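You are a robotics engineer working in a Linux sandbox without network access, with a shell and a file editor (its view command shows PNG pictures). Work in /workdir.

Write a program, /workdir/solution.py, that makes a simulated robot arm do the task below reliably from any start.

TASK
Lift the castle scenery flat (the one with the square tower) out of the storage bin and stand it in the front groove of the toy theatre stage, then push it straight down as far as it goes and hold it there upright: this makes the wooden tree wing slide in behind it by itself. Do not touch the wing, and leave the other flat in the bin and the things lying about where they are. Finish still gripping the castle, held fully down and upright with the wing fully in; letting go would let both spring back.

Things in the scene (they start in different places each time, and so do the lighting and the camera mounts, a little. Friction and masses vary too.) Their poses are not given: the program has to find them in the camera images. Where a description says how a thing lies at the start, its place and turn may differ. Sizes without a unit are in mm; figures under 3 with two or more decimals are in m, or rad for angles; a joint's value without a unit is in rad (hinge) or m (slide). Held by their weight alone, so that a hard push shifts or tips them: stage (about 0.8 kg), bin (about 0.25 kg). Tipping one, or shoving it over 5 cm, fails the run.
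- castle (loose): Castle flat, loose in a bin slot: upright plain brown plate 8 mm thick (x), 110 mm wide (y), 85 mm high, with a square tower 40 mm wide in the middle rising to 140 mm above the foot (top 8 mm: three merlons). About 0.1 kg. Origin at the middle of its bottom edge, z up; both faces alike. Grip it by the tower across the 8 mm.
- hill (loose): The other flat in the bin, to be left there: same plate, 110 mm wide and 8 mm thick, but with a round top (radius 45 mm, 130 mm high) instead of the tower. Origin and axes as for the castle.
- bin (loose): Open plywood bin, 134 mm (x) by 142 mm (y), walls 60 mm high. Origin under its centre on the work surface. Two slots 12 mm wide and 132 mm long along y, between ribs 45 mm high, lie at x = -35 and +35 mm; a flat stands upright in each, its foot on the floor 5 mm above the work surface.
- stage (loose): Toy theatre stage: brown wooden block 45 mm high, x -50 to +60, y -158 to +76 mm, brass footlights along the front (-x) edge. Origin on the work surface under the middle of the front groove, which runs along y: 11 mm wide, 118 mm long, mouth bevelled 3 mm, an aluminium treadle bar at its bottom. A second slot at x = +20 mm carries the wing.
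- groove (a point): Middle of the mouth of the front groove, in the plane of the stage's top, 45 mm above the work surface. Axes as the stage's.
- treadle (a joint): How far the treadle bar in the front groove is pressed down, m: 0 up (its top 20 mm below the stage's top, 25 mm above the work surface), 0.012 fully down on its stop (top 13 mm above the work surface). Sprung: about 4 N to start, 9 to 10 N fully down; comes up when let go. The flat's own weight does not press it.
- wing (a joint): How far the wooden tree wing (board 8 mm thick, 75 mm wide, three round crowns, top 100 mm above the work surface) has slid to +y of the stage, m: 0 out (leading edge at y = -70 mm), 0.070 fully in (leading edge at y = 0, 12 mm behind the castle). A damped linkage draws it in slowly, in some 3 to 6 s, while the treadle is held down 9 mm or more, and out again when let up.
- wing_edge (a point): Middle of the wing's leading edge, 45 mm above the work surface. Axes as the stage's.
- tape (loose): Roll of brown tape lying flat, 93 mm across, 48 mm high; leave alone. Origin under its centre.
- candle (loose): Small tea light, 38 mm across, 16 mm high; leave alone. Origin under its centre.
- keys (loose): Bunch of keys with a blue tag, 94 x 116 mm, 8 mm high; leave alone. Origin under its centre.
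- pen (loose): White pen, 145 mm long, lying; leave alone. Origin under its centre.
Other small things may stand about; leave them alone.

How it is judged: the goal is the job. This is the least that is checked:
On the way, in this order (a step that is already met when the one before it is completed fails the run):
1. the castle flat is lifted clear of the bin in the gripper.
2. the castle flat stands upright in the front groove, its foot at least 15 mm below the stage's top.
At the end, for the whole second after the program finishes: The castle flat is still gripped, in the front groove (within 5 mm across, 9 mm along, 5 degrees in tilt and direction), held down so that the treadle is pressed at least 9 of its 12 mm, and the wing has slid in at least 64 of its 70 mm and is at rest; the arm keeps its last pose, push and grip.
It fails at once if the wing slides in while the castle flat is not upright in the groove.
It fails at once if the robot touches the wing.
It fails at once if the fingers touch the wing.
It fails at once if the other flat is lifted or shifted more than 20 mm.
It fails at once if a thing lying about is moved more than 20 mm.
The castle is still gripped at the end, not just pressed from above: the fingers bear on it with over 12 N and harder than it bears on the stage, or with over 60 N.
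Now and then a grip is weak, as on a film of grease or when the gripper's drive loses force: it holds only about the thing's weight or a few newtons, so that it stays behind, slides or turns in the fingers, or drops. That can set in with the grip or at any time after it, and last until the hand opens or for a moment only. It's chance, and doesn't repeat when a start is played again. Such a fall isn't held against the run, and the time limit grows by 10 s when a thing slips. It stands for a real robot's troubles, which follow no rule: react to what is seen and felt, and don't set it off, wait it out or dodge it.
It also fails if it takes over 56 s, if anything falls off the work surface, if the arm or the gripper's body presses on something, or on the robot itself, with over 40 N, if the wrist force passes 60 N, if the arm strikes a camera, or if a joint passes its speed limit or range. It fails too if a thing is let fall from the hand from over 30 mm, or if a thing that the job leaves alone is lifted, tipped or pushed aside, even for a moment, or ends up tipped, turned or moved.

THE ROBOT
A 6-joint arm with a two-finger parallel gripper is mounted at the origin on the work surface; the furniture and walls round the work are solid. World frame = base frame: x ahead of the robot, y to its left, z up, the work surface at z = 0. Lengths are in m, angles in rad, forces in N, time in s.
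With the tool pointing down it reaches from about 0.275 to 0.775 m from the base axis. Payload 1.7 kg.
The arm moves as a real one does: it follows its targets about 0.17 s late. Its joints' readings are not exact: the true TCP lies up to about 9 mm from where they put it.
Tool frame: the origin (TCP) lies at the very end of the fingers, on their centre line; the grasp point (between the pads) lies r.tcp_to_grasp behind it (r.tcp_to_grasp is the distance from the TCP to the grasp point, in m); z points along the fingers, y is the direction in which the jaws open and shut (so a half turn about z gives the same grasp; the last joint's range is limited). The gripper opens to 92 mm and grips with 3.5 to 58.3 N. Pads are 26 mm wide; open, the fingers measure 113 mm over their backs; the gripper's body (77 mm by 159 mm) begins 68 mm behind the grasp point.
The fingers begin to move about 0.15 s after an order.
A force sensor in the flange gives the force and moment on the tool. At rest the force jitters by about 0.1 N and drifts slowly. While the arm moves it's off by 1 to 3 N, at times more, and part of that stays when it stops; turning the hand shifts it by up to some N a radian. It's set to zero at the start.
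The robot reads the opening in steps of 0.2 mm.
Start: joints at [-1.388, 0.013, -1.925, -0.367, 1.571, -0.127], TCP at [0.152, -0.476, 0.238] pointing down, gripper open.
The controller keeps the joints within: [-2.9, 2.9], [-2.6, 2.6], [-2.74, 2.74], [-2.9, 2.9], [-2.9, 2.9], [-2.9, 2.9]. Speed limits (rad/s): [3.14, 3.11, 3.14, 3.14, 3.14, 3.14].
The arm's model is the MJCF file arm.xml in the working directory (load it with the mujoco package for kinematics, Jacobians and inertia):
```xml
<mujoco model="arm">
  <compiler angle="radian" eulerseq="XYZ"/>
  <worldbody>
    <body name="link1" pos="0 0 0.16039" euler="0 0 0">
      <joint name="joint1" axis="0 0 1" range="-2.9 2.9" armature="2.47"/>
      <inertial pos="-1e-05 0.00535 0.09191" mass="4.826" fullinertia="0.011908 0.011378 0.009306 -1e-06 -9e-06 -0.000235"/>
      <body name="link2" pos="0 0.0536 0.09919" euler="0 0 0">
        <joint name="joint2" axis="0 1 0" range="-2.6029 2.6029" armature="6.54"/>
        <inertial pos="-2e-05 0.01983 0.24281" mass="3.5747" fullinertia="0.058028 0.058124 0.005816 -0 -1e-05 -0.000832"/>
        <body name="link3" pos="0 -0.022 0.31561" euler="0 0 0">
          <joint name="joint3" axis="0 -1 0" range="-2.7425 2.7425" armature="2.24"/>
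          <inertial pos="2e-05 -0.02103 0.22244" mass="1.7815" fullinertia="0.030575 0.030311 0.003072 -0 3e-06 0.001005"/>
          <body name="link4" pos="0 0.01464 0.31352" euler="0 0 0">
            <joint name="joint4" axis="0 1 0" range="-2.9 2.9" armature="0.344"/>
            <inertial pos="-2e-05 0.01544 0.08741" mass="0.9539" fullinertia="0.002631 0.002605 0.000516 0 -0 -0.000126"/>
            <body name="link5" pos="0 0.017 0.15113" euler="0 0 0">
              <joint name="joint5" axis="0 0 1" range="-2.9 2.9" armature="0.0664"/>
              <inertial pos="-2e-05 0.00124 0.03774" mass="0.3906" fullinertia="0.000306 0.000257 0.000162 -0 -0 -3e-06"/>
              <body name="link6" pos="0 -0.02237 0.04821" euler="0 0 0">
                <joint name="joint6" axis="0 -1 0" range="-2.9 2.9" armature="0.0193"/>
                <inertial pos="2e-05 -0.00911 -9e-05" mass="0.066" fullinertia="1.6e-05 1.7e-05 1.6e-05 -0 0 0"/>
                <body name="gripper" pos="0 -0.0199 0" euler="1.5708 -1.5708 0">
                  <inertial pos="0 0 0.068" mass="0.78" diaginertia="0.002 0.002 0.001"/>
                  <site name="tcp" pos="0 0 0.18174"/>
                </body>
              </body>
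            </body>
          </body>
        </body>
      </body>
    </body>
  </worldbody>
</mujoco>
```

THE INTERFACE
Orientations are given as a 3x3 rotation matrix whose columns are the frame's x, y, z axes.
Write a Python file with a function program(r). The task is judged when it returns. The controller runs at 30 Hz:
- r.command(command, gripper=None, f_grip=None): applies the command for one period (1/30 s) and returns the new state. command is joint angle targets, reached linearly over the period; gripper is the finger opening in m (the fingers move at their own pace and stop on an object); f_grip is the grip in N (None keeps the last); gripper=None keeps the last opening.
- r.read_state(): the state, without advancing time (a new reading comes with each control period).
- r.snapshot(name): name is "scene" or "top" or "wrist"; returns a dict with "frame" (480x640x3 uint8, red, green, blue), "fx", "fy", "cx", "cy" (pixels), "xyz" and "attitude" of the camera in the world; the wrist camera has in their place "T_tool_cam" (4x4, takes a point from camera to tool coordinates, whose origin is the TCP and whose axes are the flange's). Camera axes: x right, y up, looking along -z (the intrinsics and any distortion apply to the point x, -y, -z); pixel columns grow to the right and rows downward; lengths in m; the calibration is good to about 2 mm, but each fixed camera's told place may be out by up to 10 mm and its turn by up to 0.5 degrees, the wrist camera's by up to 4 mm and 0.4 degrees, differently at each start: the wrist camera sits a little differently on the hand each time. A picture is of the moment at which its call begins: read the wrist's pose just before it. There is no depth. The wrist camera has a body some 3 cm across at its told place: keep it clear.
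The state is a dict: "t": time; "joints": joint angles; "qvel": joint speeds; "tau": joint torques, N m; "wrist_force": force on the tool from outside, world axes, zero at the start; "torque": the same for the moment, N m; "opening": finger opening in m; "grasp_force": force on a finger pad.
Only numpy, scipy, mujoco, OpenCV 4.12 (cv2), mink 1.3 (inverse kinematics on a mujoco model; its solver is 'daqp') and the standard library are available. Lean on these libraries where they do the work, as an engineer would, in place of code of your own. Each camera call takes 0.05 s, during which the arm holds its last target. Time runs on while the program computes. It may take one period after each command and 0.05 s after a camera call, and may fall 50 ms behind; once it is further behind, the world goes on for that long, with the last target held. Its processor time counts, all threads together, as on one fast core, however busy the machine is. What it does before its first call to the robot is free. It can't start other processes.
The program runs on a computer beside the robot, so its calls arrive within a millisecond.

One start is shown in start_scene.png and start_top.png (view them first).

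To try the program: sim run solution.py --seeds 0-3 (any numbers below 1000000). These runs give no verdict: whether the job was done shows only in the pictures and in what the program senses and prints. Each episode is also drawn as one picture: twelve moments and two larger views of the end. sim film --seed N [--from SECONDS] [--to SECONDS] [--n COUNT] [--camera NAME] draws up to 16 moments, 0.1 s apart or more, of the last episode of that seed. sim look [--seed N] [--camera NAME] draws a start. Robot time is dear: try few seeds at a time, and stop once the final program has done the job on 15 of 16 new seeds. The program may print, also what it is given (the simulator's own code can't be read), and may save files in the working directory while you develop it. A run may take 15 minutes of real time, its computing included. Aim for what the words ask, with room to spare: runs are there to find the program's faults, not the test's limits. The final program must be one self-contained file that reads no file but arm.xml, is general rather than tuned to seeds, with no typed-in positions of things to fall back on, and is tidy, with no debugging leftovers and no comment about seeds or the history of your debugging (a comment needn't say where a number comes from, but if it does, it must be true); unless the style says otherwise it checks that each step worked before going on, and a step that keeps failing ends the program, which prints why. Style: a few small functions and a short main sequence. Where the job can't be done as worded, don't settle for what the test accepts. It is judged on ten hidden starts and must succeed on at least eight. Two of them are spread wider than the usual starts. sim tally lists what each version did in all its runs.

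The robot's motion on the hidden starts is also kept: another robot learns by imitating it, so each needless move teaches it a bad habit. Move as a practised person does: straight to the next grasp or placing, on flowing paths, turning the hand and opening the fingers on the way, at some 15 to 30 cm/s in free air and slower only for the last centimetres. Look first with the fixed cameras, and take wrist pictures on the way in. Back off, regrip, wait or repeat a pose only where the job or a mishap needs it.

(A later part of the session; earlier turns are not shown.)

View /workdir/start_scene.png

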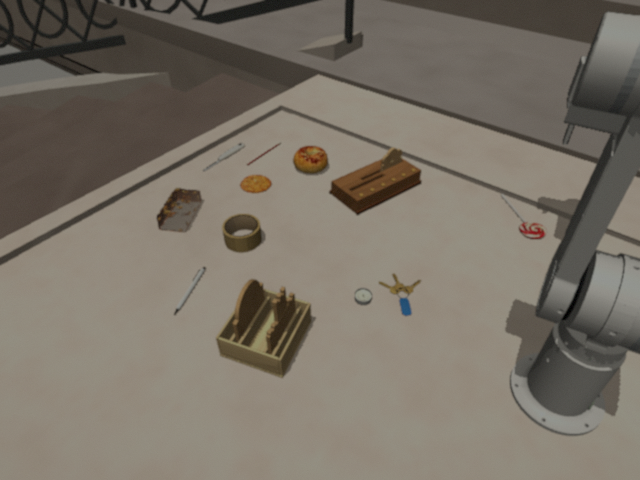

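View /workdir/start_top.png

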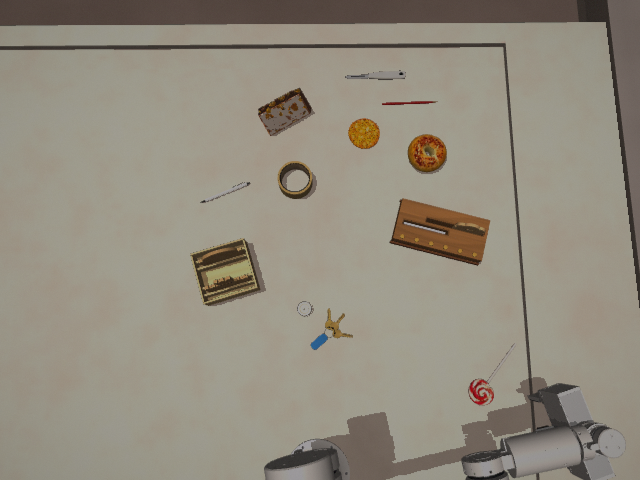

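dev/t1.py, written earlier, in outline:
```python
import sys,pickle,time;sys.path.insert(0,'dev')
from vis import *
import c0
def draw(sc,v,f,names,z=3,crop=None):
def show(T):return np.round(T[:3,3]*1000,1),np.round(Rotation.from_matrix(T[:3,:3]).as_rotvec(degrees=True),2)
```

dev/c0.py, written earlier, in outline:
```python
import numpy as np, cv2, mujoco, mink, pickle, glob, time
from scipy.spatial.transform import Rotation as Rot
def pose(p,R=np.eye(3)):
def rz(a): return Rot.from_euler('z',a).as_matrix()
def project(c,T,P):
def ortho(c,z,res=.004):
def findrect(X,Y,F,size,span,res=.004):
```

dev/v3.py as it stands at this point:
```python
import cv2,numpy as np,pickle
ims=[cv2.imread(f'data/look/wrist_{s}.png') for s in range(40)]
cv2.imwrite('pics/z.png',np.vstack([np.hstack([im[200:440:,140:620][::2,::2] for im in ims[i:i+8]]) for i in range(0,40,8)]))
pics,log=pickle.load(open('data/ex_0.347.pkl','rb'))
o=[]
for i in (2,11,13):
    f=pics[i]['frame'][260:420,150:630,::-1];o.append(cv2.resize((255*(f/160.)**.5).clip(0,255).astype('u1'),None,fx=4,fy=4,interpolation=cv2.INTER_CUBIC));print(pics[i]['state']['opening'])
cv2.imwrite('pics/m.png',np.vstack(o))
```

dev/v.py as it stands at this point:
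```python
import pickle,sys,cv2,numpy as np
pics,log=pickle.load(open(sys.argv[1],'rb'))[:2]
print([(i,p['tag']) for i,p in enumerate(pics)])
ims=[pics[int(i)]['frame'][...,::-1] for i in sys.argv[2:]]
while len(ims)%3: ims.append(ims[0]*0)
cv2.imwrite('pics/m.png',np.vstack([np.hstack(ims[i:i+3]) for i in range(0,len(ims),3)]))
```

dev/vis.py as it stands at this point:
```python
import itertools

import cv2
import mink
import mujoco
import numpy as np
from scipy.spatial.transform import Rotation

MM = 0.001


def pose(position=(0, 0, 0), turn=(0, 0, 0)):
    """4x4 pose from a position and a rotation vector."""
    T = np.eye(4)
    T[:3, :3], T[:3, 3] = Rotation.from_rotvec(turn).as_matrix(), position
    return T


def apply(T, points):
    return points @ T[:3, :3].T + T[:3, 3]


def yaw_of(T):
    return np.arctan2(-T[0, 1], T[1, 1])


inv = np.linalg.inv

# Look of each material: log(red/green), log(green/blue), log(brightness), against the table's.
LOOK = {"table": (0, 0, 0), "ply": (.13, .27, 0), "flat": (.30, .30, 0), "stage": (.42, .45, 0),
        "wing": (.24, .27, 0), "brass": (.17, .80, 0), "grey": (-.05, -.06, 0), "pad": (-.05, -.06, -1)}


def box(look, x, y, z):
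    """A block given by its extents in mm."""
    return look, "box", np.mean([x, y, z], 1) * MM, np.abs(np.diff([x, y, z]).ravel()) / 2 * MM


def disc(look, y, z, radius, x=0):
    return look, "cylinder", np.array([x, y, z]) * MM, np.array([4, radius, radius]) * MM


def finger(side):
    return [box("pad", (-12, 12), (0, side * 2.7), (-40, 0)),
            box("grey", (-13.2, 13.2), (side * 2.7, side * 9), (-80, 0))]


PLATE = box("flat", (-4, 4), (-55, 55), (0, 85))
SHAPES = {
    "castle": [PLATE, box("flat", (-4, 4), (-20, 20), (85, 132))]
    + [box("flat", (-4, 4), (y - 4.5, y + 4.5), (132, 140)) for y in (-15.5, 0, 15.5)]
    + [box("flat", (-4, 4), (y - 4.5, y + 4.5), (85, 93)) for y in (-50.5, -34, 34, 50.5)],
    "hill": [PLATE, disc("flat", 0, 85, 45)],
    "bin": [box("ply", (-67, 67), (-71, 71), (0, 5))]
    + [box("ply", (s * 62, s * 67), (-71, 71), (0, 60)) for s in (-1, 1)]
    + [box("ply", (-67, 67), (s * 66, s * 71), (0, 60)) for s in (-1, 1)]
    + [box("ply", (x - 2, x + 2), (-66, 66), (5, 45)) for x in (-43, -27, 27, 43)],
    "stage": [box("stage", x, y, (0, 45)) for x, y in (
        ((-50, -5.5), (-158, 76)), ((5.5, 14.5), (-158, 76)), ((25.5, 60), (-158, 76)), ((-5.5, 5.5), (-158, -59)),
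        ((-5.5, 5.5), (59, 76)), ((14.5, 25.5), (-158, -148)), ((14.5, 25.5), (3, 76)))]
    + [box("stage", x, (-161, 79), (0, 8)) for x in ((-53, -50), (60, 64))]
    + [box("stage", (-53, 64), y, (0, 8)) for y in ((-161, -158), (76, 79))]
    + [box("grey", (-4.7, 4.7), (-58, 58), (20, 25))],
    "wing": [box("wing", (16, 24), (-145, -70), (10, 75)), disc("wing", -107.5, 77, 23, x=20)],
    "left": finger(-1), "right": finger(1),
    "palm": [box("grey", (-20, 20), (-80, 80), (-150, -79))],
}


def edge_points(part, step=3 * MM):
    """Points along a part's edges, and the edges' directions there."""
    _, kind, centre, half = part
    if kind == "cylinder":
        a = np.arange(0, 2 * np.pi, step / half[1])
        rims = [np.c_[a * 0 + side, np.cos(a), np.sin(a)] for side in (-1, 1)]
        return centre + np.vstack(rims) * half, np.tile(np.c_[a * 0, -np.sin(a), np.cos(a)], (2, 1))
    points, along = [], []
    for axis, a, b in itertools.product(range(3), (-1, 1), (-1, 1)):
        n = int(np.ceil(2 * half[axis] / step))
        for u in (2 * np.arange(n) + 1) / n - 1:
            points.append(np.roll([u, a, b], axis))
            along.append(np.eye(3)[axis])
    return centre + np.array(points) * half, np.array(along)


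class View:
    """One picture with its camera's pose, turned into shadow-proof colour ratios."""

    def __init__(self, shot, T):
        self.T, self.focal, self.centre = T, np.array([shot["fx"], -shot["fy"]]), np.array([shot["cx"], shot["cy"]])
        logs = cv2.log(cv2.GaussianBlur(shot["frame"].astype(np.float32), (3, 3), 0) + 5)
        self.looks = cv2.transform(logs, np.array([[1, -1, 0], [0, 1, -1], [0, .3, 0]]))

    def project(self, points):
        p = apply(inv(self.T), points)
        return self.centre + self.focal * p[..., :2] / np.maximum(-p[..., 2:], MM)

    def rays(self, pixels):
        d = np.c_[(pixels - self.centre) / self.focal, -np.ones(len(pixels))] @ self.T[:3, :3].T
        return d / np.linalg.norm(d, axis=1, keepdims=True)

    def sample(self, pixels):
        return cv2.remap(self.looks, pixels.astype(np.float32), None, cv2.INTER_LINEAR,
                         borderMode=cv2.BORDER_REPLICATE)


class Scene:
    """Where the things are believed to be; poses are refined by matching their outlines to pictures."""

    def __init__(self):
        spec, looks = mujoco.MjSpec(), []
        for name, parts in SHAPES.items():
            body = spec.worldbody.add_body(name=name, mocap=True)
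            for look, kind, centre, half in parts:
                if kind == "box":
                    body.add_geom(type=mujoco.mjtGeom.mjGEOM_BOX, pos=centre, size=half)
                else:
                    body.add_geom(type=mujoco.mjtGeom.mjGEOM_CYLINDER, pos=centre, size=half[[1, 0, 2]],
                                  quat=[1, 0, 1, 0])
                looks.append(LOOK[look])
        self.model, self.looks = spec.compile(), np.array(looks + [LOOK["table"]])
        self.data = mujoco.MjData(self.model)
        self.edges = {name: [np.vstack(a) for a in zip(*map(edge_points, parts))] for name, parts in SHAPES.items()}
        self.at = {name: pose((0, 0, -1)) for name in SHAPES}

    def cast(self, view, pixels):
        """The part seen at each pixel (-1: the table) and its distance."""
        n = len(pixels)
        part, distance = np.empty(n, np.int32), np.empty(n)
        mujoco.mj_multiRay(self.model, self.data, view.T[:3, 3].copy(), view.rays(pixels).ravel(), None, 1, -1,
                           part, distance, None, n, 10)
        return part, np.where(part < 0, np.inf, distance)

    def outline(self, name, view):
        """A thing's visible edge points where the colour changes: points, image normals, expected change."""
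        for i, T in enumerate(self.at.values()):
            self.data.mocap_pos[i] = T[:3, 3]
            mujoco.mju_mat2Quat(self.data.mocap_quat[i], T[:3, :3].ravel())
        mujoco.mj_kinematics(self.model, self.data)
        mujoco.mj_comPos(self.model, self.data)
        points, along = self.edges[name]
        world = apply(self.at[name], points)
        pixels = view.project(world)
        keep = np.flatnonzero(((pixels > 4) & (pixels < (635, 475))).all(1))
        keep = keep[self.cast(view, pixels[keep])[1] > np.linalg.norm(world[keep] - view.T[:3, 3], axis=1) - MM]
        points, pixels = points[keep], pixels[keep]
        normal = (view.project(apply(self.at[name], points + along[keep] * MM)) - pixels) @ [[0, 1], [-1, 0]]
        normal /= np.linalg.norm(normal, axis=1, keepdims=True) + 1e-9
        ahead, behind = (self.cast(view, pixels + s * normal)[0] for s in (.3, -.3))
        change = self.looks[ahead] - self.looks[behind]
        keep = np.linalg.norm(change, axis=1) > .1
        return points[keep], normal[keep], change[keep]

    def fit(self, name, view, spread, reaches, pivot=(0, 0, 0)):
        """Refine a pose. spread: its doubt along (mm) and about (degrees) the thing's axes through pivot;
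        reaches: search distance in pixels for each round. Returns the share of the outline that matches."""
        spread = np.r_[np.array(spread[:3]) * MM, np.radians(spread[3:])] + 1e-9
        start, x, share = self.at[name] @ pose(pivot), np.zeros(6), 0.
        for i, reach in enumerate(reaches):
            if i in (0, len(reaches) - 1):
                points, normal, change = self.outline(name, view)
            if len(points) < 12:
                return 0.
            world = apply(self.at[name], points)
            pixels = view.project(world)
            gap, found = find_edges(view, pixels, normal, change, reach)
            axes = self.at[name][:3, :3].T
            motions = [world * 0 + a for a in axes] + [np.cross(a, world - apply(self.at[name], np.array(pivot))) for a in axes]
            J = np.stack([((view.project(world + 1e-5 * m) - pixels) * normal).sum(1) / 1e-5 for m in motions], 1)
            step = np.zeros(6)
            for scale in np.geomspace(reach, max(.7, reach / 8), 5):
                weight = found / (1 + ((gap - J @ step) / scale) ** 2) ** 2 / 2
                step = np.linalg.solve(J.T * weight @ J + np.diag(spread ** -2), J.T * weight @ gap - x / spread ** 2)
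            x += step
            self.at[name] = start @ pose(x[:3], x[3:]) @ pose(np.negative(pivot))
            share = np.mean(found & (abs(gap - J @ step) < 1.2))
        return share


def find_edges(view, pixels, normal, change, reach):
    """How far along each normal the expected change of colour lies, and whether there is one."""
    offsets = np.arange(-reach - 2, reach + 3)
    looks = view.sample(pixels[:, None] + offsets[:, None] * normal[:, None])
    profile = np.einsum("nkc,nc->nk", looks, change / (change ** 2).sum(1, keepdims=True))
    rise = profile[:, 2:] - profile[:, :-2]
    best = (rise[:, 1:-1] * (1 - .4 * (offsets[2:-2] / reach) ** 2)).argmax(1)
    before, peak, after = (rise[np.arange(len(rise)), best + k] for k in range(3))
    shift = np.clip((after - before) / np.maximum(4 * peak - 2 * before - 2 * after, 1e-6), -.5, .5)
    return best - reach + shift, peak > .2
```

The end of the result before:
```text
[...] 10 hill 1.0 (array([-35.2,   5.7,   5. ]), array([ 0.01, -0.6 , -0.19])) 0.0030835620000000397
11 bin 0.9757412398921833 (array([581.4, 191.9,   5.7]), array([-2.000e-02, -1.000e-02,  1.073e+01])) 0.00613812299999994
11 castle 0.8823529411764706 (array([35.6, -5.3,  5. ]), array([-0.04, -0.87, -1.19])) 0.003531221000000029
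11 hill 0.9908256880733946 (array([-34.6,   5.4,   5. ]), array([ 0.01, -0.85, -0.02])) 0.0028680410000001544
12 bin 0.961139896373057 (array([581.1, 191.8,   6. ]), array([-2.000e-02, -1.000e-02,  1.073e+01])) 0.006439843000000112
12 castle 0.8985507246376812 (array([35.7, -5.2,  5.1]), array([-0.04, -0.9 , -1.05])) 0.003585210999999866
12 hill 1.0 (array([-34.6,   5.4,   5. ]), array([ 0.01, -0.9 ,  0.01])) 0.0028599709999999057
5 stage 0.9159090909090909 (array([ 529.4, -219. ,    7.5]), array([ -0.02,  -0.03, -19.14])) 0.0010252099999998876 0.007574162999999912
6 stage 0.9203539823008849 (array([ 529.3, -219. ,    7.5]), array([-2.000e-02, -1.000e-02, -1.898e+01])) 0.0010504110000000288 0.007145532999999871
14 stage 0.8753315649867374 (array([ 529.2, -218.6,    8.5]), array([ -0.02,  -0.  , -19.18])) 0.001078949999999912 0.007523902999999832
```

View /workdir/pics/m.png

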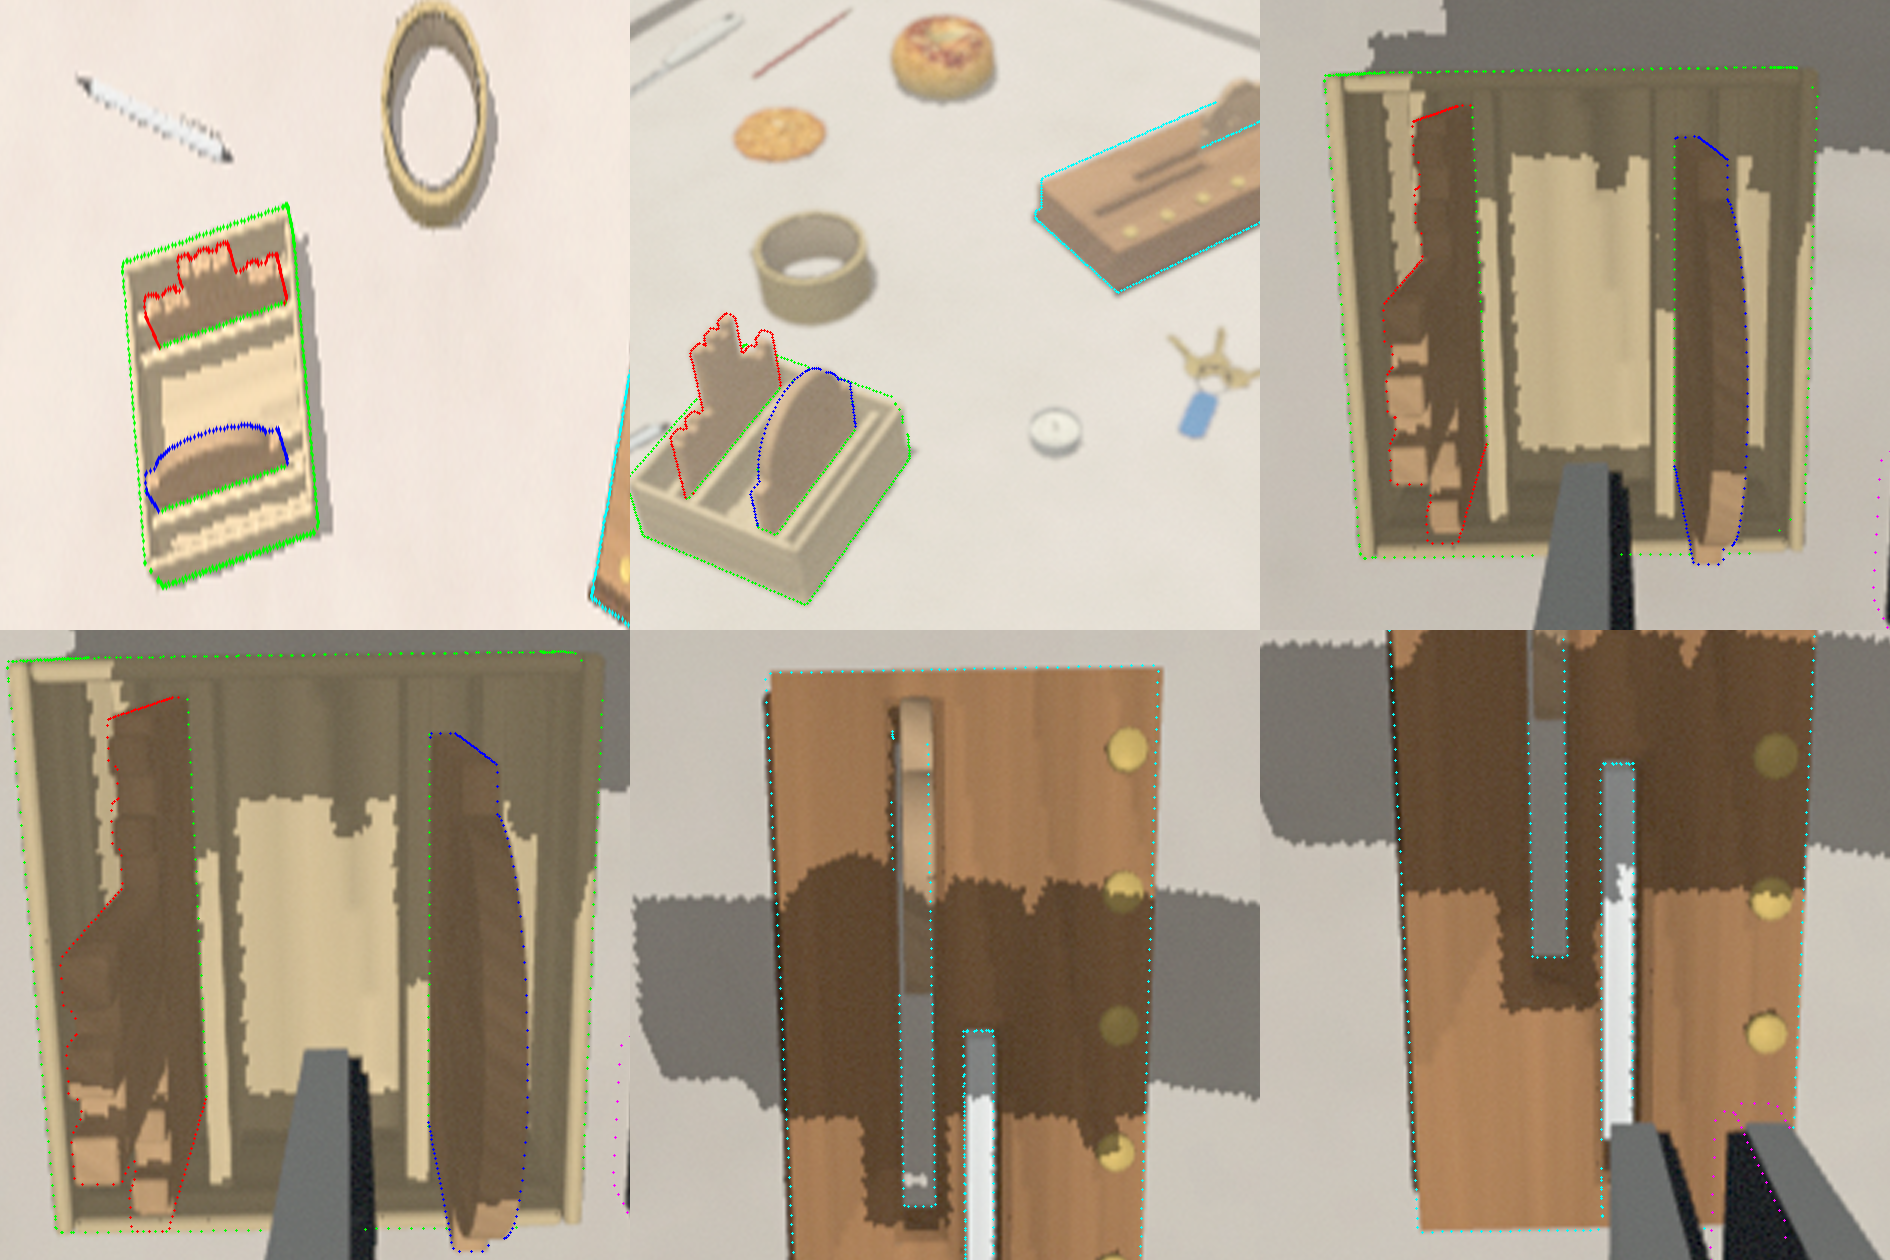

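```bash
cd /workdir; cat > dev/t2.py <<'E'
import sys,pickle;sys.path.insert(0,'dev')
from vis import *
from t1 import pics,draw
import c0
from scipy.optimize import least_squares
c=pics[2];Tc=np.array(c['T_tool_cam'])
# pad corners read off seed 0 at three openings, (x4 zoom crops) right pad inner face + left pad
def px(x,y,k):return np.array([(x+.5)/4-.5+150,(y-640*k+.5)/4-.5+260])
obs=[(0,.09196,[(1280,68),(1260,262),(1470,527)]),(1,.03993,[(1047,709),(1035,905),(1167,1167)]),(2,.007986,[(905,1350),(898,1545),(980,1809)])]
# mean shift of the 40 starts relative to seed 0 by template matching on tips
g=[np.log(cv2.imread(f'data/look/wrist_{s}.png').astype('f4').mean(2)+5) for s in range(40)]
out=[]
for x,y,w,h in((455,280,45,60),(500,365,45,35),(232,285,42,60)):
    t=g[0][y:y+h,x:x+w];r=[]
    for im in g:
        m=cv2.matchTemplate(im[y-25:y+h+25,x-25:x+w+25],t,cv2.TM_CCOEFF_NORMED);r.append(np.array(cv2.minMaxLoc(m)[3])-25)
    r=np.array(r);print(r.mean(0),r.std(0),r.min(0),r.max(0));out.append(r.mean(0))
def f(p):
    T=Tc.copy();T[:3,3]+=p[:3];T=pose(turn=(0,0,p[7]))@T;v=View.__new__(View);v.T=T;v.focal=np.array([c['fx'],-c['fy']]);v.centre=np.array([c['cx'],c['cy']]);r=[]
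    for k,o,P in obs:
        r+=list((v.project(np.array([[p[3],o/2,p[4]],[-p[3],o/2,p[4]],[-p[5],o/2,p[6]]]))-[px(*q,k) for q in P]).ravel())
    v.T=Tc;o=.09196
    r+=list(v.project(np.array([0,o/2,p[4]]))-(px(1280,68,0)+px(1260,262,0))/2-out[0])
    r+=list(v.project(np.array([-p[5],o/2,p[6]]))-px(1470,527,0)-out[1])
    return r
r=least_squares(f,[0,0,0,.012,0,.012,-.04,0]);print(np.round(r.x*1000,2),np.round(r.fun,1))
sc=Scene();s,b,_,_=c0.coarse(pics[0]);c=pics[12];v=View(c,c['tool']@Tc)
sc.at['castle']=pose((.5811,.1918,.006),(0,0,np.radians(10.73)))@pose((.035,-.0055,.005),(0,-.012,0))
im=cv2.resize((255*(c['frame'][150:345,195:275,::-1]/140.)**.5).clip(0,255).astype('u1'),None,fx=7,fy=7,interpolation=cv2.INTER_CUBIC);ims=[]
for z in(85,93,140):
    a=im.copy()
    for y in range(-55,56,5):
        if z==140 and abs(y)>20:continue
        u=((v.project(apply(sc.at['castle'],np.array([[-4,y,z],[4,y,z]])*MM))-[195,150]+.5)*7).astype(int)
        cv2.line(a,tuple(u[0]),tuple(u[0]+[12,0]),(0,255,0));cv2.line(a,tuple(u[1]),tuple(u[1]-[12,0]),(0,255,0));cv2.putText(a,str(y),tuple(u[0]+[20,4]),0,.45,(255,255,255))
    ims.append(a)
cv2.imwrite('pics/m.png',np.hstack(ims))
E
python dev/t2.py
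```

View /workdir/pics/m.png

```text
[-2.825 -3.725] [3.78079026 4.20111592] [-11 -13] [5 3]
[-4.35 -4.75] [5.07715471 5.60245482] [-15 -18] [5 5]
[-2.875 -5.15 ] [3.47985273 4.21040378] [-12 -15] [4 2]
[  2.61  -1.84  -0.57  12.01  -2.97  11.98 -50.32   6.72] [-0.  -0.1  0.1  0.2 -0.1 -0.2  0.2  0.   0.3 -0.2 -0.3  0.3  0.  -0.
  0.2 -0.  -0.2  0.1 -0.2  0.   0.4 -0.2]
```

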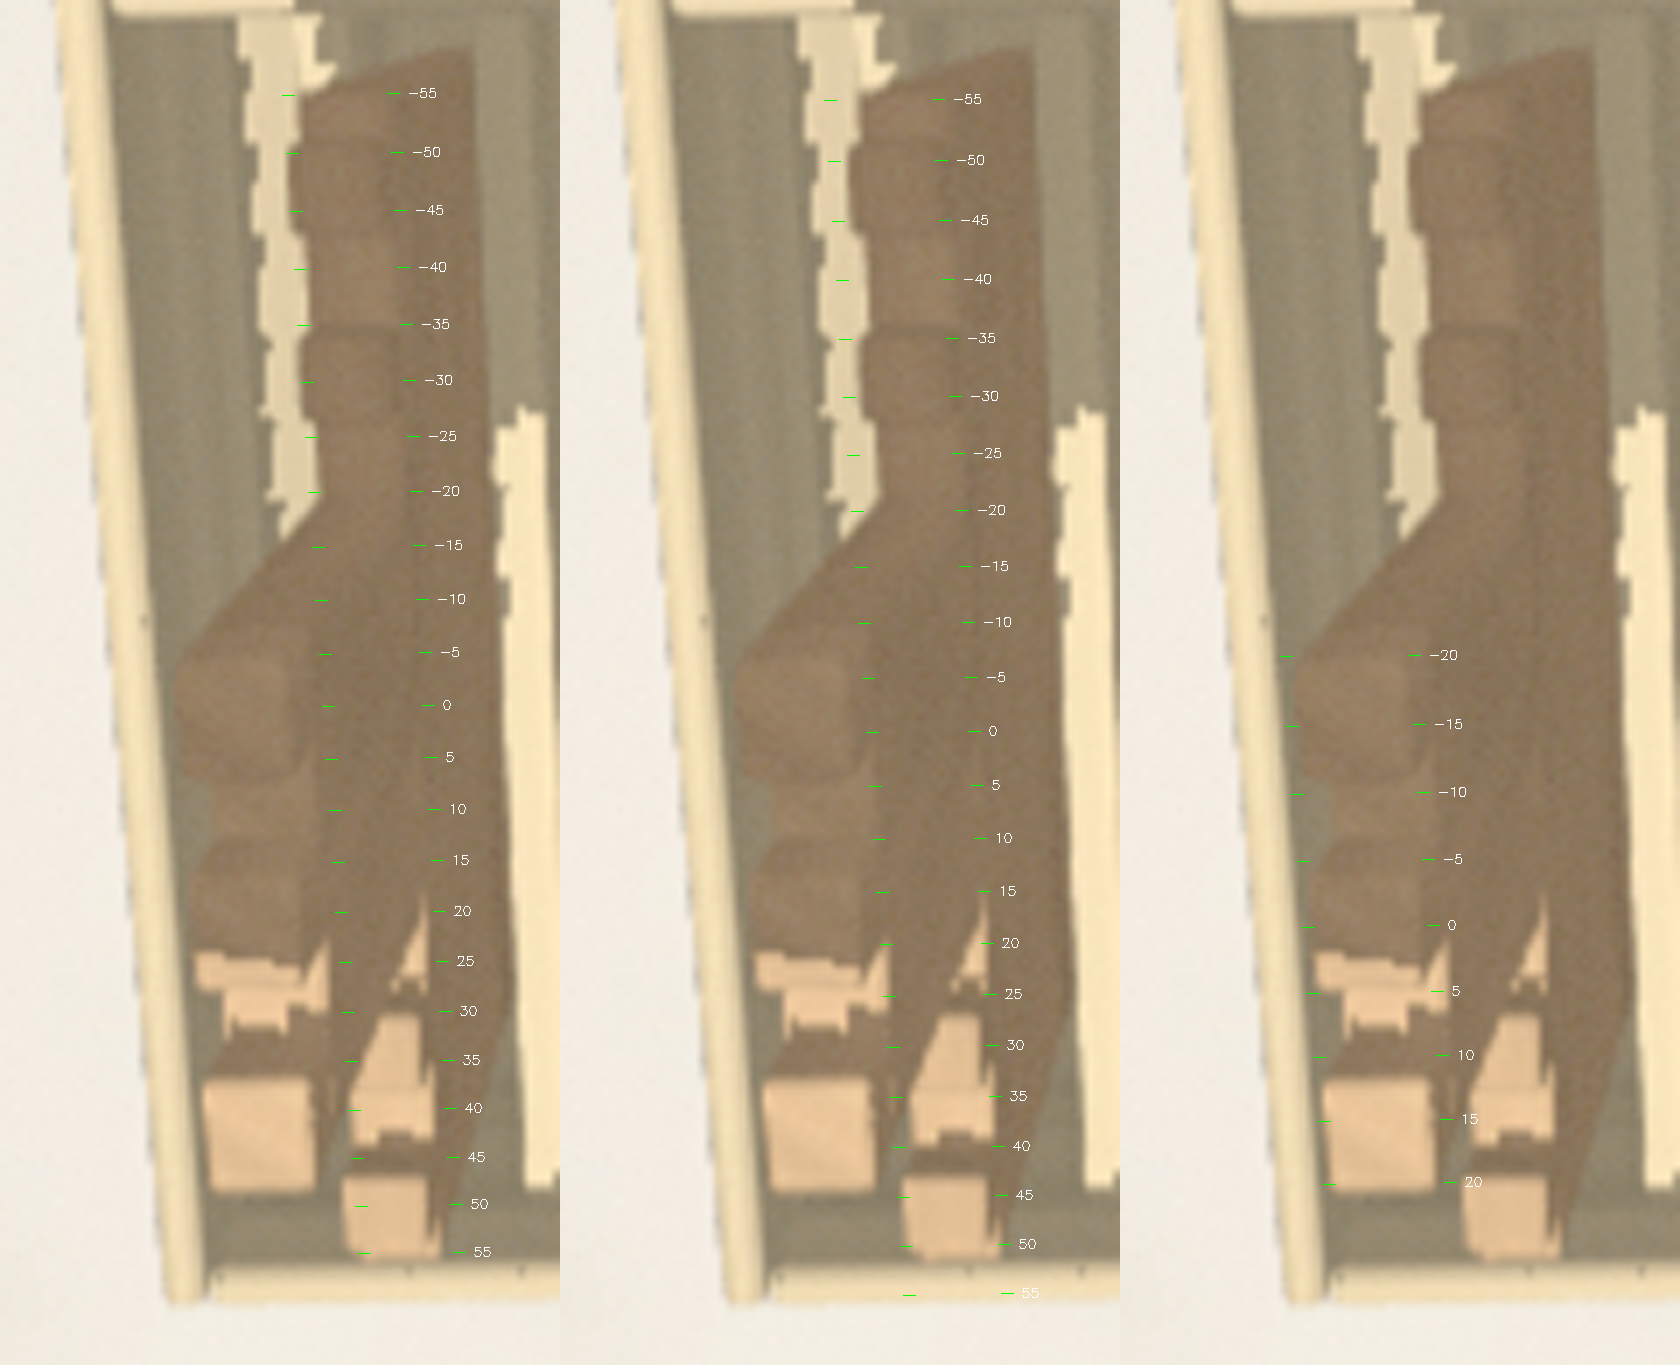

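```bash
cd /workdir; python - <<'E'
s=open('dev/vis.py').read()
s=s.replace('''box("pad", (-12, 12), (0, side * 2.7), (-40, 0)),
            box("grey", (-13.2, 13.2), (side * 2.7, side * 9), (-80, 0))]''','''box("pad", (-12, 12), (0, side * 2.7), (-50, -3)),
            box("grey", (-13, 13), (side * 2.7, side * 9), (-80, 0)),
            box("grey", (-13, 13), (side * 9, side * 13), (-80, -25))]''')
s=s.replace('(y - 4.5, y + 4.5), (85, 93)) for y in (-50.5, -34, 34, 50.5)]','(y - 4, y + 4), (85, 92)) for y in (-47.5, -31.5, 31.5, 47.5)]')
s=s.replace('"pad": (-.05, -.06, -1)','"pad": (-.05, -.06, -.5)').replace(', "brass": (.17, .80, 0)','')
s=s.replace('((-53, -50), (60, 64))','((-54, -50), (60, 66))').replace('(-53, 64), y','(-54, 66), y')
s=s.replace('"palm"','"hand"')
i=s.index('class Scene');j=s.index('def find_edges')
s=s[:i]+'''class Scene:
    """Where the things are believed to be; poses are refined by matching their outlines to pictures."""

    def __init__(self):
        spec, looks = mujoco.MjSpec(), []
        for name, parts in SHAPES.items():
            body = spec.worldbody.add_body(name=name, mocap=True)
            for look, kind, centre, half in parts:
                if kind == "box":
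                    body.add_geom(type=mujoco.mjtGeom.mjGEOM_BOX, pos=centre, size=half)
                else:
                    body.add_geom(type=mujoco.mjtGeom.mjGEOM_CYLINDER, pos=centre, size=half[[1, 0, 2]],
                                  quat=[1, 0, 1, 0])
                looks.append(LOOK[look])
        self.model, self.looks = spec.compile(), np.array(looks + [LOOK["table"]])
        self.data = mujoco.MjData(self.model)
        self.edges = {name: [np.vstack(a) for a in zip(*map(edge_points, parts))] for name, parts in SHAPES.items()}
        self.parent = dict(castle="bin", hill="bin", wing="stage", left="hand", right="hand")
        self.local = {name: pose((0, 0, 0 if name in self.parent else -1)) for name in SHAPES}

    def __getitem__(self, name):
        return self[self.parent.get(name)] @ self.local[name] if name else np.eye(4)

    def __setitem__(self, name, T):
        self.local[name] = inv(self[self.parent.get(name)]) @ T

    def attach(self, name, parent):
        T, self.parent[name] = self[name], parent
        self[name] = T

    def set_hand(self, T, opening):
        self.local.update(hand=T, left=pose((0, -opening / 2, 0)), right=pose((0, opening / 2, 0)))

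    def cast(self, view, pixels):
        """The part seen at each pixel (-1: the table) and its distance."""
        n = len(pixels)
        part, distance = np.empty(n, np.int32), np.empty(n)
        mujoco.mj_multiRay(self.model, self.data, view.T[:3, 3].copy(), view.rays(pixels).ravel(), None, 1, -1,
                           part, distance, None, n, 10)
        return part, np.where(part < 0, np.inf, distance)

    def outline(self, name, view):
        """A thing's visible edge points where the colour changes: points, image normals, expected change."""
        for i, T in enumerate(self[body] for body in SHAPES):
            self.data.mocap_pos[i] = T[:3, 3]
            mujoco.mju_mat2Quat(self.data.mocap_quat[i], T[:3, :3].ravel())
        mujoco.mj_kinematics(self.model, self.data)
        mujoco.mj_comPos(self.model, self.data)
        points, along = self.edges[name]
        points, along = apply(self[name], points), along @ self[name][:3, :3].T
        pixels = view.project(points)
        keep = np.flatnonzero(((pixels > 4) & (pixels < (635, 475))).all(1))
        keep = keep[self.cast(view, pixels[keep])[1] > np.linalg.norm(points[keep] - view.T[:3, 3], axis=1) - MM]
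        points, pixels = points[keep], pixels[keep]
        normal = (view.project(points + along[keep] * MM) - pixels) @ [[0, 1], [-1, 0]]
        normal /= np.linalg.norm(normal, axis=1, keepdims=True) + 1e-9
        ahead, behind = (self.cast(view, pixels + s * normal)[0] for s in (.3, -.3))
        change = self.looks[ahead] - self.looks[behind]
        keep = np.linalg.norm(change, axis=1) > .1
        return points[keep], normal[keep], change[keep]

    def fit(self, name, view, doubt, reaches, pivot=(0, 0, 0), by=None):
        """Refine a thing's pose from its outline (or those of its parts `by`); returns the share that matches.

        doubt: how unsure the pose is along (mm) and about (degrees) the thing's axes through `pivot`.
        reaches: how far edges are searched for in each round, in pixels."""
        doubt = np.r_[np.array(doubt[:3]) * MM, np.radians(doubt[3:])]
        frame = start = self[name] @ pose(pivot)
        x = np.zeros(6)
        for i, reach in enumerate(reaches):
            if i != 1:
                points, normal, change = map(np.vstack, zip(*(self.outline(part, view) for part in by or [name])))
                points = apply(inv(frame), points)
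            if len(points) < 12:
                return 0.
            pixels = view.project(apply(frame, points))
            gap, found = find_edges(view, pixels, normal, change, reach)
            nudged = (view.project(apply(frame @ pose(e[:3], e[3:]), points)) for e in np.eye(6) * 1e-5)
            J = np.stack([((p - pixels) * normal).sum(1) / 1e-5 for p in nudged], 1)
            step = np.zeros(6)
            for scale in np.geomspace(reach, max(.8, reach / 8), 5):
                weighted = J.T * found / (1 + ((gap - J @ step) / scale) ** 2) ** 2
                step = np.linalg.solve(weighted @ J + np.diag(doubt ** -2), weighted @ gap - x / doubt ** 2)
            x += step
            frame = start @ pose(x[:3], x[3:])
            self[name] = frame @ inv(pose(pivot))
        return np.mean(found & (abs(gap - J @ step) < 1.2))


'''+s[j:]+'''

def find_rectangle(mask, size, turns):
    """Cell and turn at which a rectangle best covers a mask laid out on the table's grid."""
    u, v = np.meshgrid(*[np.arange(-36, 37) * CELL] * 2)
    best = (-np.inf,)
    for a in np.radians(turns):
        outside = np.maximum(abs(u * np.cos(a) + v * np.sin(a)) - size[0] / 2,
                             abs(v * np.cos(a) - u * np.sin(a)) - size[1] / 2)
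        body, rim = outside < 0, (outside >= 0) & (outside < .015)
        score = cv2.filter2D(mask, -1, body / body.sum() - rim / rim.sum())
        best = max(best, (score.max(), score.argmax(), a))
    return pose(TABLE.reshape(-1, 3)[best[1]], (0, 0, best[2]))


def choose(scene, guesses, judge):
    """Try each guess (a dict of poses) and keep the one that `judge` refines to the best match."""
    before, results = dict(scene.local), []
    for guess in guesses:
        scene.local = {**before, **guess}
        results.append((judge(), scene.local))
    if DEBUG: print("choose", np.round([r[0] for r in results], 2))
    share, scene.local = max(results, key=lambda result: result[0])
    return share


def survey(scene, top, side):
    """Find the stage, the bin and the castle's slot with the two fixed cameras."""
    looks = top.sample(top.project(TABLE + (0, 0, .04)))
    looks -= np.median(looks, (0, 1))
    red, yellow = np.clip((looks[..., 0] - .1) / .12, 0, 1), np.clip((looks[..., 1] - .04) / .1, 0, 1)
    block = find_rectangle(red, (.114, .236), range(-90, 90, 6))
    yellow[(abs(apply(inv(block), TABLE)[..., :2]) < (.065, .125)).all(2)] = 0
    square = find_rectangle(yellow, (.142, .142), range(-45, 45, 6))

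    def match_bin():
        shares = []
        for view in (side, top):
            scene["bin"] = square @ pose(turn=(0, 0, yaw_of(inv(square) @ scene["bin"])))
            scene.fit("bin", view, ON_TABLE, (12, 4, 2))
            shares += [scene.fit(flat, view, IN_SLOT, (5, 2)) for flat in ("castle", "hill")]
        return np.mean(shares)

    stages = [dict(stage=block @ pose(turn=(0, 0, a)) @ pose((-.005, .041, 0))) for a in (0, np.pi)]
    bins = [dict(bin=square @ pose(turn=(0, 0, a)), castle=pose((x, 0, .005)), hill=pose((-x, 0, .005)))
            for a in (0, np.pi / 2) for x in (-.035, .035)]
    a = choose(scene, stages, lambda: scene.fit("stage", top, ON_TABLE, (6, 3, 2)))
    return min(a, choose(scene, bins, match_bin))
'''
s=s.replace('MM = 0.001\n','''MM = 0.001
DEBUG = True
CELL = 4 * MM
TABLE = np.dstack(np.meshgrid(np.arange(.1, .9, CELL), np.arange(-.65, .65, CELL), 0.))
ON_TABLE = (20, 20, .1, .01, .01, 5)
BY_WRIST = (15, 15, 8, .3, .3, 3)
IN_SLOT = (1, 8, .2, .1, 1, 1)
''')
open('dev/vis.py','w').write(s)
E
cat > dev/ctl.py <<'E'


PERIOD = 1 / 30
DOWN = np.array([[0, -1, 0], [-1, 0, 0], [0, 0, -1.]])


def coordinates(T):
    """Hand pose as radius, bearing, height, yaw and tilt: straight lines in these are arcs round the base."""
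    turn = Rotation.from_matrix(T[:3, :3] @ DOWN)
    yaw = (2 * np.arctan2(*turn.as_quat()[2:]) + np.pi) % (2 * np.pi) - np.pi
    tilt = (turn * Rotation.from_rotvec((0, 0, -yaw))).as_rotvec()
    return np.array([np.hypot(*T[:2, 3]), np.arctan2(T[1, 3], T[0, 3]), T[2, 3], yaw, *tilt[:2]])


def hand_pose(c):
    T = pose((c[0] * np.cos(c[1]), c[0] * np.sin(c[1]), c[2]), (c[4], c[5], 0)) @ pose(turn=(0, 0, c[3]))
    T[:3, :3] = T[:3, :3] @ DOWN
    return T


def progress(t, cruise, ramp):
    """Share of a stroke done at time t: smooth speeding up, even pace, smooth slowing down."""
    def run_up(t):
        u = np.clip(t / ramp, 0, 1)
        return ramp * (u ** 3 - u ** 4 / 2) + max(t - ramp, 0)
    return (run_up(t) - run_up(t - cruise)) / cruise


class Arm:
    """Moves the hand by strokes that may overlap, so that corners and corrections blend into one path."""

    def __init__(self, r):
        self.r, self.state = r, r.read_state()
        self.q, self.clock = self.state["joints"], self.state["t"]
        self.kinematics = mink.Configuration(mujoco.MjModel.from_xml_path("arm.xml"))
        self.task = mink.FrameTask("tcp", "site", position_cost=1, orientation_cost=1)
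        self.goal, self.strokes = coordinates(self.hand()), []
        self.opening, self.grip = None, None

    def hand(self):
        self.kinematics.update(self.state["joints"])
        return self.kinematics.get_transform_frame_to_world("tcp", "site").as_matrix()

    def solve(self, T, q, rounds=2):
        self.kinematics.update(q)
        self.task.set_target(mink.SE3.from_matrix(T))
        for _ in range(rounds):
            self.kinematics.integrate_inplace(mink.solve_ik(self.kinematics, [self.task], 1, "daqp", 1e-6, limits=[]), 1)
        return self.kinematics.q

    def target(self):
        return self.goal - sum(d * (1 - progress(self.clock - t, cruise, ramp)) for d, t, cruise, ramp in self.strokes)

    def move(self, T, speed=.28, ramp=.4):
        """Begin a stroke to T on top of those under way; returns the time at which it ends."""
        goal = coordinates(T)
        d = goal - self.goal
        length = np.linalg.norm([d[0], d[1] * (goal[0] + self.goal[0]) / 2, d[2]])
        cruise = max(length / speed, abs(d[1] - d[3]) / 1.6, np.hypot(*d[4:]) / .8, ramp / 2)
        self.goal = goal
        self.strokes.append((d, self.clock, cruise, ramp))
        return self.clock + cruise + ramp

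    def halt(self, T=None):
        self.goal, self.strokes = self.target() if T is None else coordinates(T), []

    def step(self):
        self.clock += PERIOD + np.clip(self.state["t"] - self.clock, 0, PERIOD / 2)
        self.strokes = [s for s in self.strokes if sum(s[1:]) > self.clock]
        self.q = self.solve(hand_pose(self.target()), self.q)
        self.state = self.r.command(self.q, self.opening, self.grip)

    def run(self, until, stop=lambda: False):
        while self.clock < until:
            if stop():
                return True
            self.step()
        return False


def raised(T, height):
    return pose((0, 0, height)) @ T


def upright(T):
    return pose(T[:3, 3], (0, 0, yaw_of(T)))


def fixed_view(r, name):
    shot = r.snapshot(name)
    T = pose(shot["xyz"])
    T[:3, :3] = shot["attitude"]
    return View(shot, T)


def show(T):
    return f"{np.round(T[:3,3]*1000,1)} {np.round(Rotation.from_matrix(T[:3,:3]).as_rotvec(degrees=True),2)}"


GRIP = pose((0, 0, .108))
GRIP[:3, :3] = DOWN


def program(r):
    scene, arm = Scene(), Arm(r)
    mount = np.eye(4)

    def look():
        arm.state = r.read_state()
        hand, shot = arm.hand(), r.snapshot("wrist")
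        scene.set_hand(hand, arm.state["opening"])
        return View(shot, hand @ mount @ shot["T_tool_cam"])
    top, side = fixed_view(r, "top"), fixed_view(r, "scene")
    print(survey(scene, top, side))
    for n in ("stage", "bin"): print(n, show(scene[n]))
    print(show(scene.local["castle"]))
    v = look()
    print(scene.fit("hand", v, (3, 3, 3, .01, .01, .3), (20, 6, 3), by=("left", "right")))
    mount = inv(scene["hand"]) @ arm.hand()
    print("mount", show(mount))
    arm.state = r.read_state(); arm.clock = arm.state["t"]
    grasp = lambda: upright(scene["castle"]) @ GRIP
    def see_castle(R):
        v = look()
        print(round(arm.clock,2), "bin", scene.fit("bin", v, BY_WRIST, R), show(scene["bin"]))
        print("  castle", scene.fit("castle", v, IN_SLOT, (10, 4, 3)), show(scene.local["castle"]))
    arm.opening, arm.grip = .045, 50
    end = arm.move(raised(grasp(), .075))
    arm.run(end - .25)
    see_castle((35, 8, 3))
    end = arm.move(grasp(), .12)
    arm.run(arm.clock + .35)
    see_castle((8, 3))
    arm.run(max(end, arm.move(grasp())))
    arm.opening = 0
    arm.run(arm.clock + .6)
    print(arm.state["opening"], arm.state["grasp_force"])
    v = look()
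    scene.attach("castle", "hand")
    def held(v):
        print(round(arm.clock,2), "  held", scene.fit("castle", v, (1, 3, 5, 3, .5, .5), (10, 4, 3), pivot=(0, 0, .12)), show(scene.local["castle"] @ GRIP), arm.state["opening"], arm.state["grasp_force"])
    held(v)
    end = arm.move(raised(grasp(), .145), .25)
    arm.run(end - .5)
    held(look())
    arm.run(end - .38)
    place = lambda h: raised(upright(scene["stage"]), h) @ inv(scene.local["castle"])
    place = lambda h: raised(upright(scene["stage"]), h) @ GRIP
    end = arm.move(place(.14))
    def see_stage(R):
        v = look()
        print(round(arm.clock,2), "stage", scene.fit("stage", v, BY_WRIST, R), show(scene["stage"]))
        held(v)
    arm.run(end - .45)
    see_stage((35, 8, 3))
    end = arm.move(place(.055), .15)
    arm.run(end - .2)
    see_stage((8, 3))
    arm.run(arm.move(place(.055)) + .2)
    see_stage((8, 3))
    zero = arm.state["wrist_force"]
    arm.run(arm.move(place(.018), .03, .2), lambda: arm.state["wrist_force"][2] - zero[2] > 14)
    arm.run(arm.move(place(.0), .006, .1), lambda: arm.state["wrist_force"][2] - zero[2] > 14)
    arm.halt()
    for i in range(7):
        arm.run(arm.clock + .9)
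        see_stage((8, 3))
    fixed_view(r, "scene")
E
cat > dev/wrap.py <<'E'


_program = program
def program(r):
    import pickle, time
    log, pics = [], []
    class R:
        tcp_to_grasp = r.tcp_to_grasp
        MotionError = r.MotionError
        def read_state(s): return r.read_state()
        def command(s, q, gripper=None, f_grip=None):
            q, gripper, f_grip = MEDDLE(r, log, q, gripper, f_grip) if 'MEDDLE' in globals() else (q, gripper, f_grip)
            st = r.command(q, gripper, f_grip); log.append((np.array(q), st, gripper)); return st
        def snapshot(s, n):
            st = r.read_state(); c = r.snapshot(n); pics.append(dict(c, name=n, tag='%s%.1f' % (n[0], st['t']), state=st)); return c
    try:
        _program(R())
    finally:
        key = '%.0f_%.0f' % tuple(1e4 * np.array(pics[0]['xyz'])[[0, 2]])
        print('key', key)
        pickle.dump((pics, log), open('data/run_%s.pkl' % key, 'wb'))
E
cat dev/vis.py dev/ctl.py dev/wrap.py > dev/run.py; sim run dev/run.py --seeds 0-1
```

```text
seed 0: ran (19.96 s, 0.19 s of it while the program computed)
  peaks (forces smoothed over 0.04 s; joint_speed as a share of its limit): {'wrist_N': 14.93, 'joint_speed': 0.26}
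  printed:
    choose [0.8  0.57]
    choose [0.57 0.93 0.22 0.16]
    0.7975460122699386
    stage [ 527.3 -222.4   -0. ] [ -0.    -0.   -19.77]
    bin [585.8 189.1  -0. ] [ 0.   -0.   10.28]
    [35.  -5.8  5. ] [ 0.02  0.12 -0.63]
    0.7837837837837838
    mount [ 2.2 -1.7  0.4] [-0.    0.    0.21]
    3.74 bin 0.8790322580645161 [582.6 190.1   3.5] [ 0.06 -0.25 10.68]
      castle 0.9594594594594594 [35.5 -3.7  5. ] [ 0.02 -0.4  -0.59]
    4.09 bin 0.9971910112359551 [583.  189.8   5. ] [ 0.1  -0.47 10.49]
      castle 1.0 [35.3 -5.1  5. ] [-0.02 -0.28 -0.35]
    0.007744 49.998979568481445
    5.34   held 0.9759036144578314 [-0.3  0.   0.8] [0.39 0.61 0.04] 0.007744 49.998979568481445
    5.83   held 0.963963963963964 [ 0.1 -0.2 -1.2] [ 0.08  0.19 -0.2 ] 0.007744 49.99478101730347
    7.48 stage 0.9856115107913669 [ 529.6 -220.8    5.5] [ 1.000e-02  4.100e-01 -1.939e+01]
    7.48   held 0.9145299145299145 [ 0.6 -0.2 -2. ] [-0.13 -0.21 -0.52] 0.007744 49.994330406188965
    8.23 stage 0.901685393258427 [ 529.5 -221.2    6.7] [ -0.04   0.24 -19.47]
    8.23   held 0.9658119658119658 [ 0.8 -0.3 -2.9] [-0.18 -0.14 -0.38] 0.007744 49.994680881500244
    9.04 stage 0.9577039274924471 [ 529.4 -221.3    6.9] [ -0.09   0.21 -19.43]
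    9.04   held 0.9478260869565217 [ 0.6 -0.3 -2.7] [-0.16 -0.06 -0.21] 0.007744 49.99435901641846
    13.06 stage 0.8614718614718615 [ 530.4 -222.     7.2] [ -0.24  -0.31 -19.67]
    13.06   held 0.8625 [ 0.5 -0.1 -1.7] [-0.21  0.49 -0.05] 0.007744 50.07967218318527
    13.98 stage 0.8550185873605948 [ 530.4 -221.7    6.5] [ -0.31  -0.5  -19.67]
    13.98   held 0.8658536585365854 [ 0.6 -0.2 -2. ] [-0.24  0.31  0.08] 0.007744 50.07951665917176
    14.89 stage 0.8969072164948454 [ 530.4 -221.7    6.5] [ -0.36  -0.51 -19.66]
    14.89   held 0.8414634146341463 [ 0.6 -0.2 -2.2] [-0.26  0.38  0.17] 0.007744 50.07936996434182
    15.81 stage 0.8938356164383562 [ 530.4 -221.7    6.5] [ -0.37  -0.52 -19.66]
    15.81   held 0.8795180722891566 [ 0.3 -0.1 -1.4] [-0.21  0.37  0.13] 0.007744 50.07928046488928
    16.73 stage 0.8934707903780069 [ 530.4 -221.7    6.5] [ -0.36  -0.52 -19.66]
    16.73   held 0.9156626506024096 [ 0.8 -0.4 -3.1] [-0.33 -0.08  0.14] 0.007744 50.07956467653571
    17.64 stage 0.8904109589041096 [ 530.4 -221.8    6.5] [ -0.35  -0.52 -19.66]
    17.64   held 0.8875 [ 0.5 -0.3 -2.3] [-0.29  0.28  0.15] 0.007744 50.07961615829004
    18.56 stage 0.8934707903780069 [ 530.4 -221.7    6.5] [ -0.35  -0.52 -19.66]
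    18.56   held 0.8518518518518519 [ 0.5 -0.2 -1.6] [-0.2   0.53  0.14] 0.007744 50.07951280483667
    key 3466_13796
seed 1: ran (18.46 s, 0.19 s of it while the program computed)
  peaks (forces smoothed over 0.04 s; joint_speed as a share of its limit): {'wrist_N': 15.9, 'joint_speed': 0.33}
  printed:
    choose [0.8  0.52]
    choose [0.91 0.65 0.2  0.2 ]
    0.7971311475409836
    stage [628.6 -93.8  -0. ] [ 0.   -0.   17.86]
    bin [495.1  90.3  -0. ] [ 0.  -0.  -8.5]
    [-34.9  -5.6   5. ] [ 0.01 -0.53 -0.03]
    0.7916666666666666
    mount [ 1.4  2.4 -0.1] [-0.    0.    0.26]
    3.04 bin 0.9868421052631579 [505.9  78.2   4.7] [-0.27  0.02 -8.6 ]
      castle 0.98 [-34.9  -5.5   5. ] [ 0.02 -0.64  0.25]
    3.39 bin 1.0 [505.9  77.4   5. ] [-0.4  -0.23 -8.65]
      castle 0.9479768786127167 [-35.1  -5.    4.9] [ 0.03 -0.37  0.12]
    0.007744 50.01908540725708
    4.68   held 0.961038961038961 [-0.2  0.1  2. ] [0.21 0.39 0.2 ] 0.007744 50.01908540725708
    5.16   held 0.9795918367346939 [-0.3  0.2  2.9] [0.04 0.22 0.06] 0.007744 49.996381402015686
    6.11 stage 0.7482758620689656 [ 639.2 -103.4   11.4] [ 0.05 -0.25 17.92]
    6.11   held 0.9213483146067416 [0.  0.1 1.2] [-0.02 -0.08 -0.14] 0.007744 49.99603271484375
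    6.83 stage 0.9921465968586387 [ 640.  -103.4    7.3] [-0.1  -0.05 17.81]
    6.83   held 0.9565217391304348 [ 0.6 -0.1 -0.9] [-0.19 -0.41 -0.01] 0.007744 49.996989369392395
    7.64 stage 0.9052287581699346 [ 639.9 -103.8    7.3] [-0.25 -0.02 17.88]
    7.64   held 0.9912280701754386 [ 0.5  0.  -0.5] [-0.23 -0.24 -0.1 ] 0.007744 49.996265172958374
    11.56 stage 0.7566371681415929 [ 640.3 -104.6    7. ] [-0.43  0.03 17.85]
    11.56   held 0.8285714285714286 [ 0.3  0.1 -0.2] [-0.33  0.79  0.02] 0.007744 50.14759540557861
    12.48 stage 0.796 [ 640.3 -104.7    6.9] [-0.52  0.1  17.86]
    12.48   held 0.8765432098765432 [ 0.4  0.1 -0.4] [-0.41  0.29  0.08] 0.007744 50.14755964279175
    13.39 stage 0.7911646586345381 [ 640.3 -104.7    6.9] [-0.57  0.13 17.87]
    13.39   held 0.8765432098765432 [ 0.3  0.1 -0.2] [-0.41  0.4   0.08] 0.007744 50.14738082885742
    14.31 stage 0.7991967871485943 [ 640.3 -104.8    6.9] [-0.59  0.17 17.87]
    14.31   held 0.8536585365853658 [ 0.4  0.  -0.5] [-0.4   0.37  0.08] 0.007744 50.147409439086914
    15.23 stage 0.7918367346938775 [ 640.3 -104.8    6.9] [-0.6   0.18 17.88]
    15.23   held 0.8875 [ 0.4  0.1 -0.4] [-0.4   0.26  0.11] 0.007744 50.1476526260376
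    16.14 stage 0.7909836065573771 [ 640.3 -104.7    6.9] [-0.6   0.17 17.88]
    16.14   held 0.8888888888888888 [ 0.4  0.1 -0.4] [-0.41  0.2   0.09] 0.007744 50.147382616996765
    17.06 stage 0.7935222672064778 [ 640.3 -104.8    6.9] [-0.6   0.17 17.87]
    17.06   held 0.8641975308641975 [ 0.4  0.1 -0.4] [-0.4   0.38  0.09] 0.007744 50.147767066955566
    key 3414_13719
seed 0 drawn, picture: /workdir/pics/film_7_0.png
seed 1 drawn, picture: /workdir/pics/film_7_1.png
2 run
```

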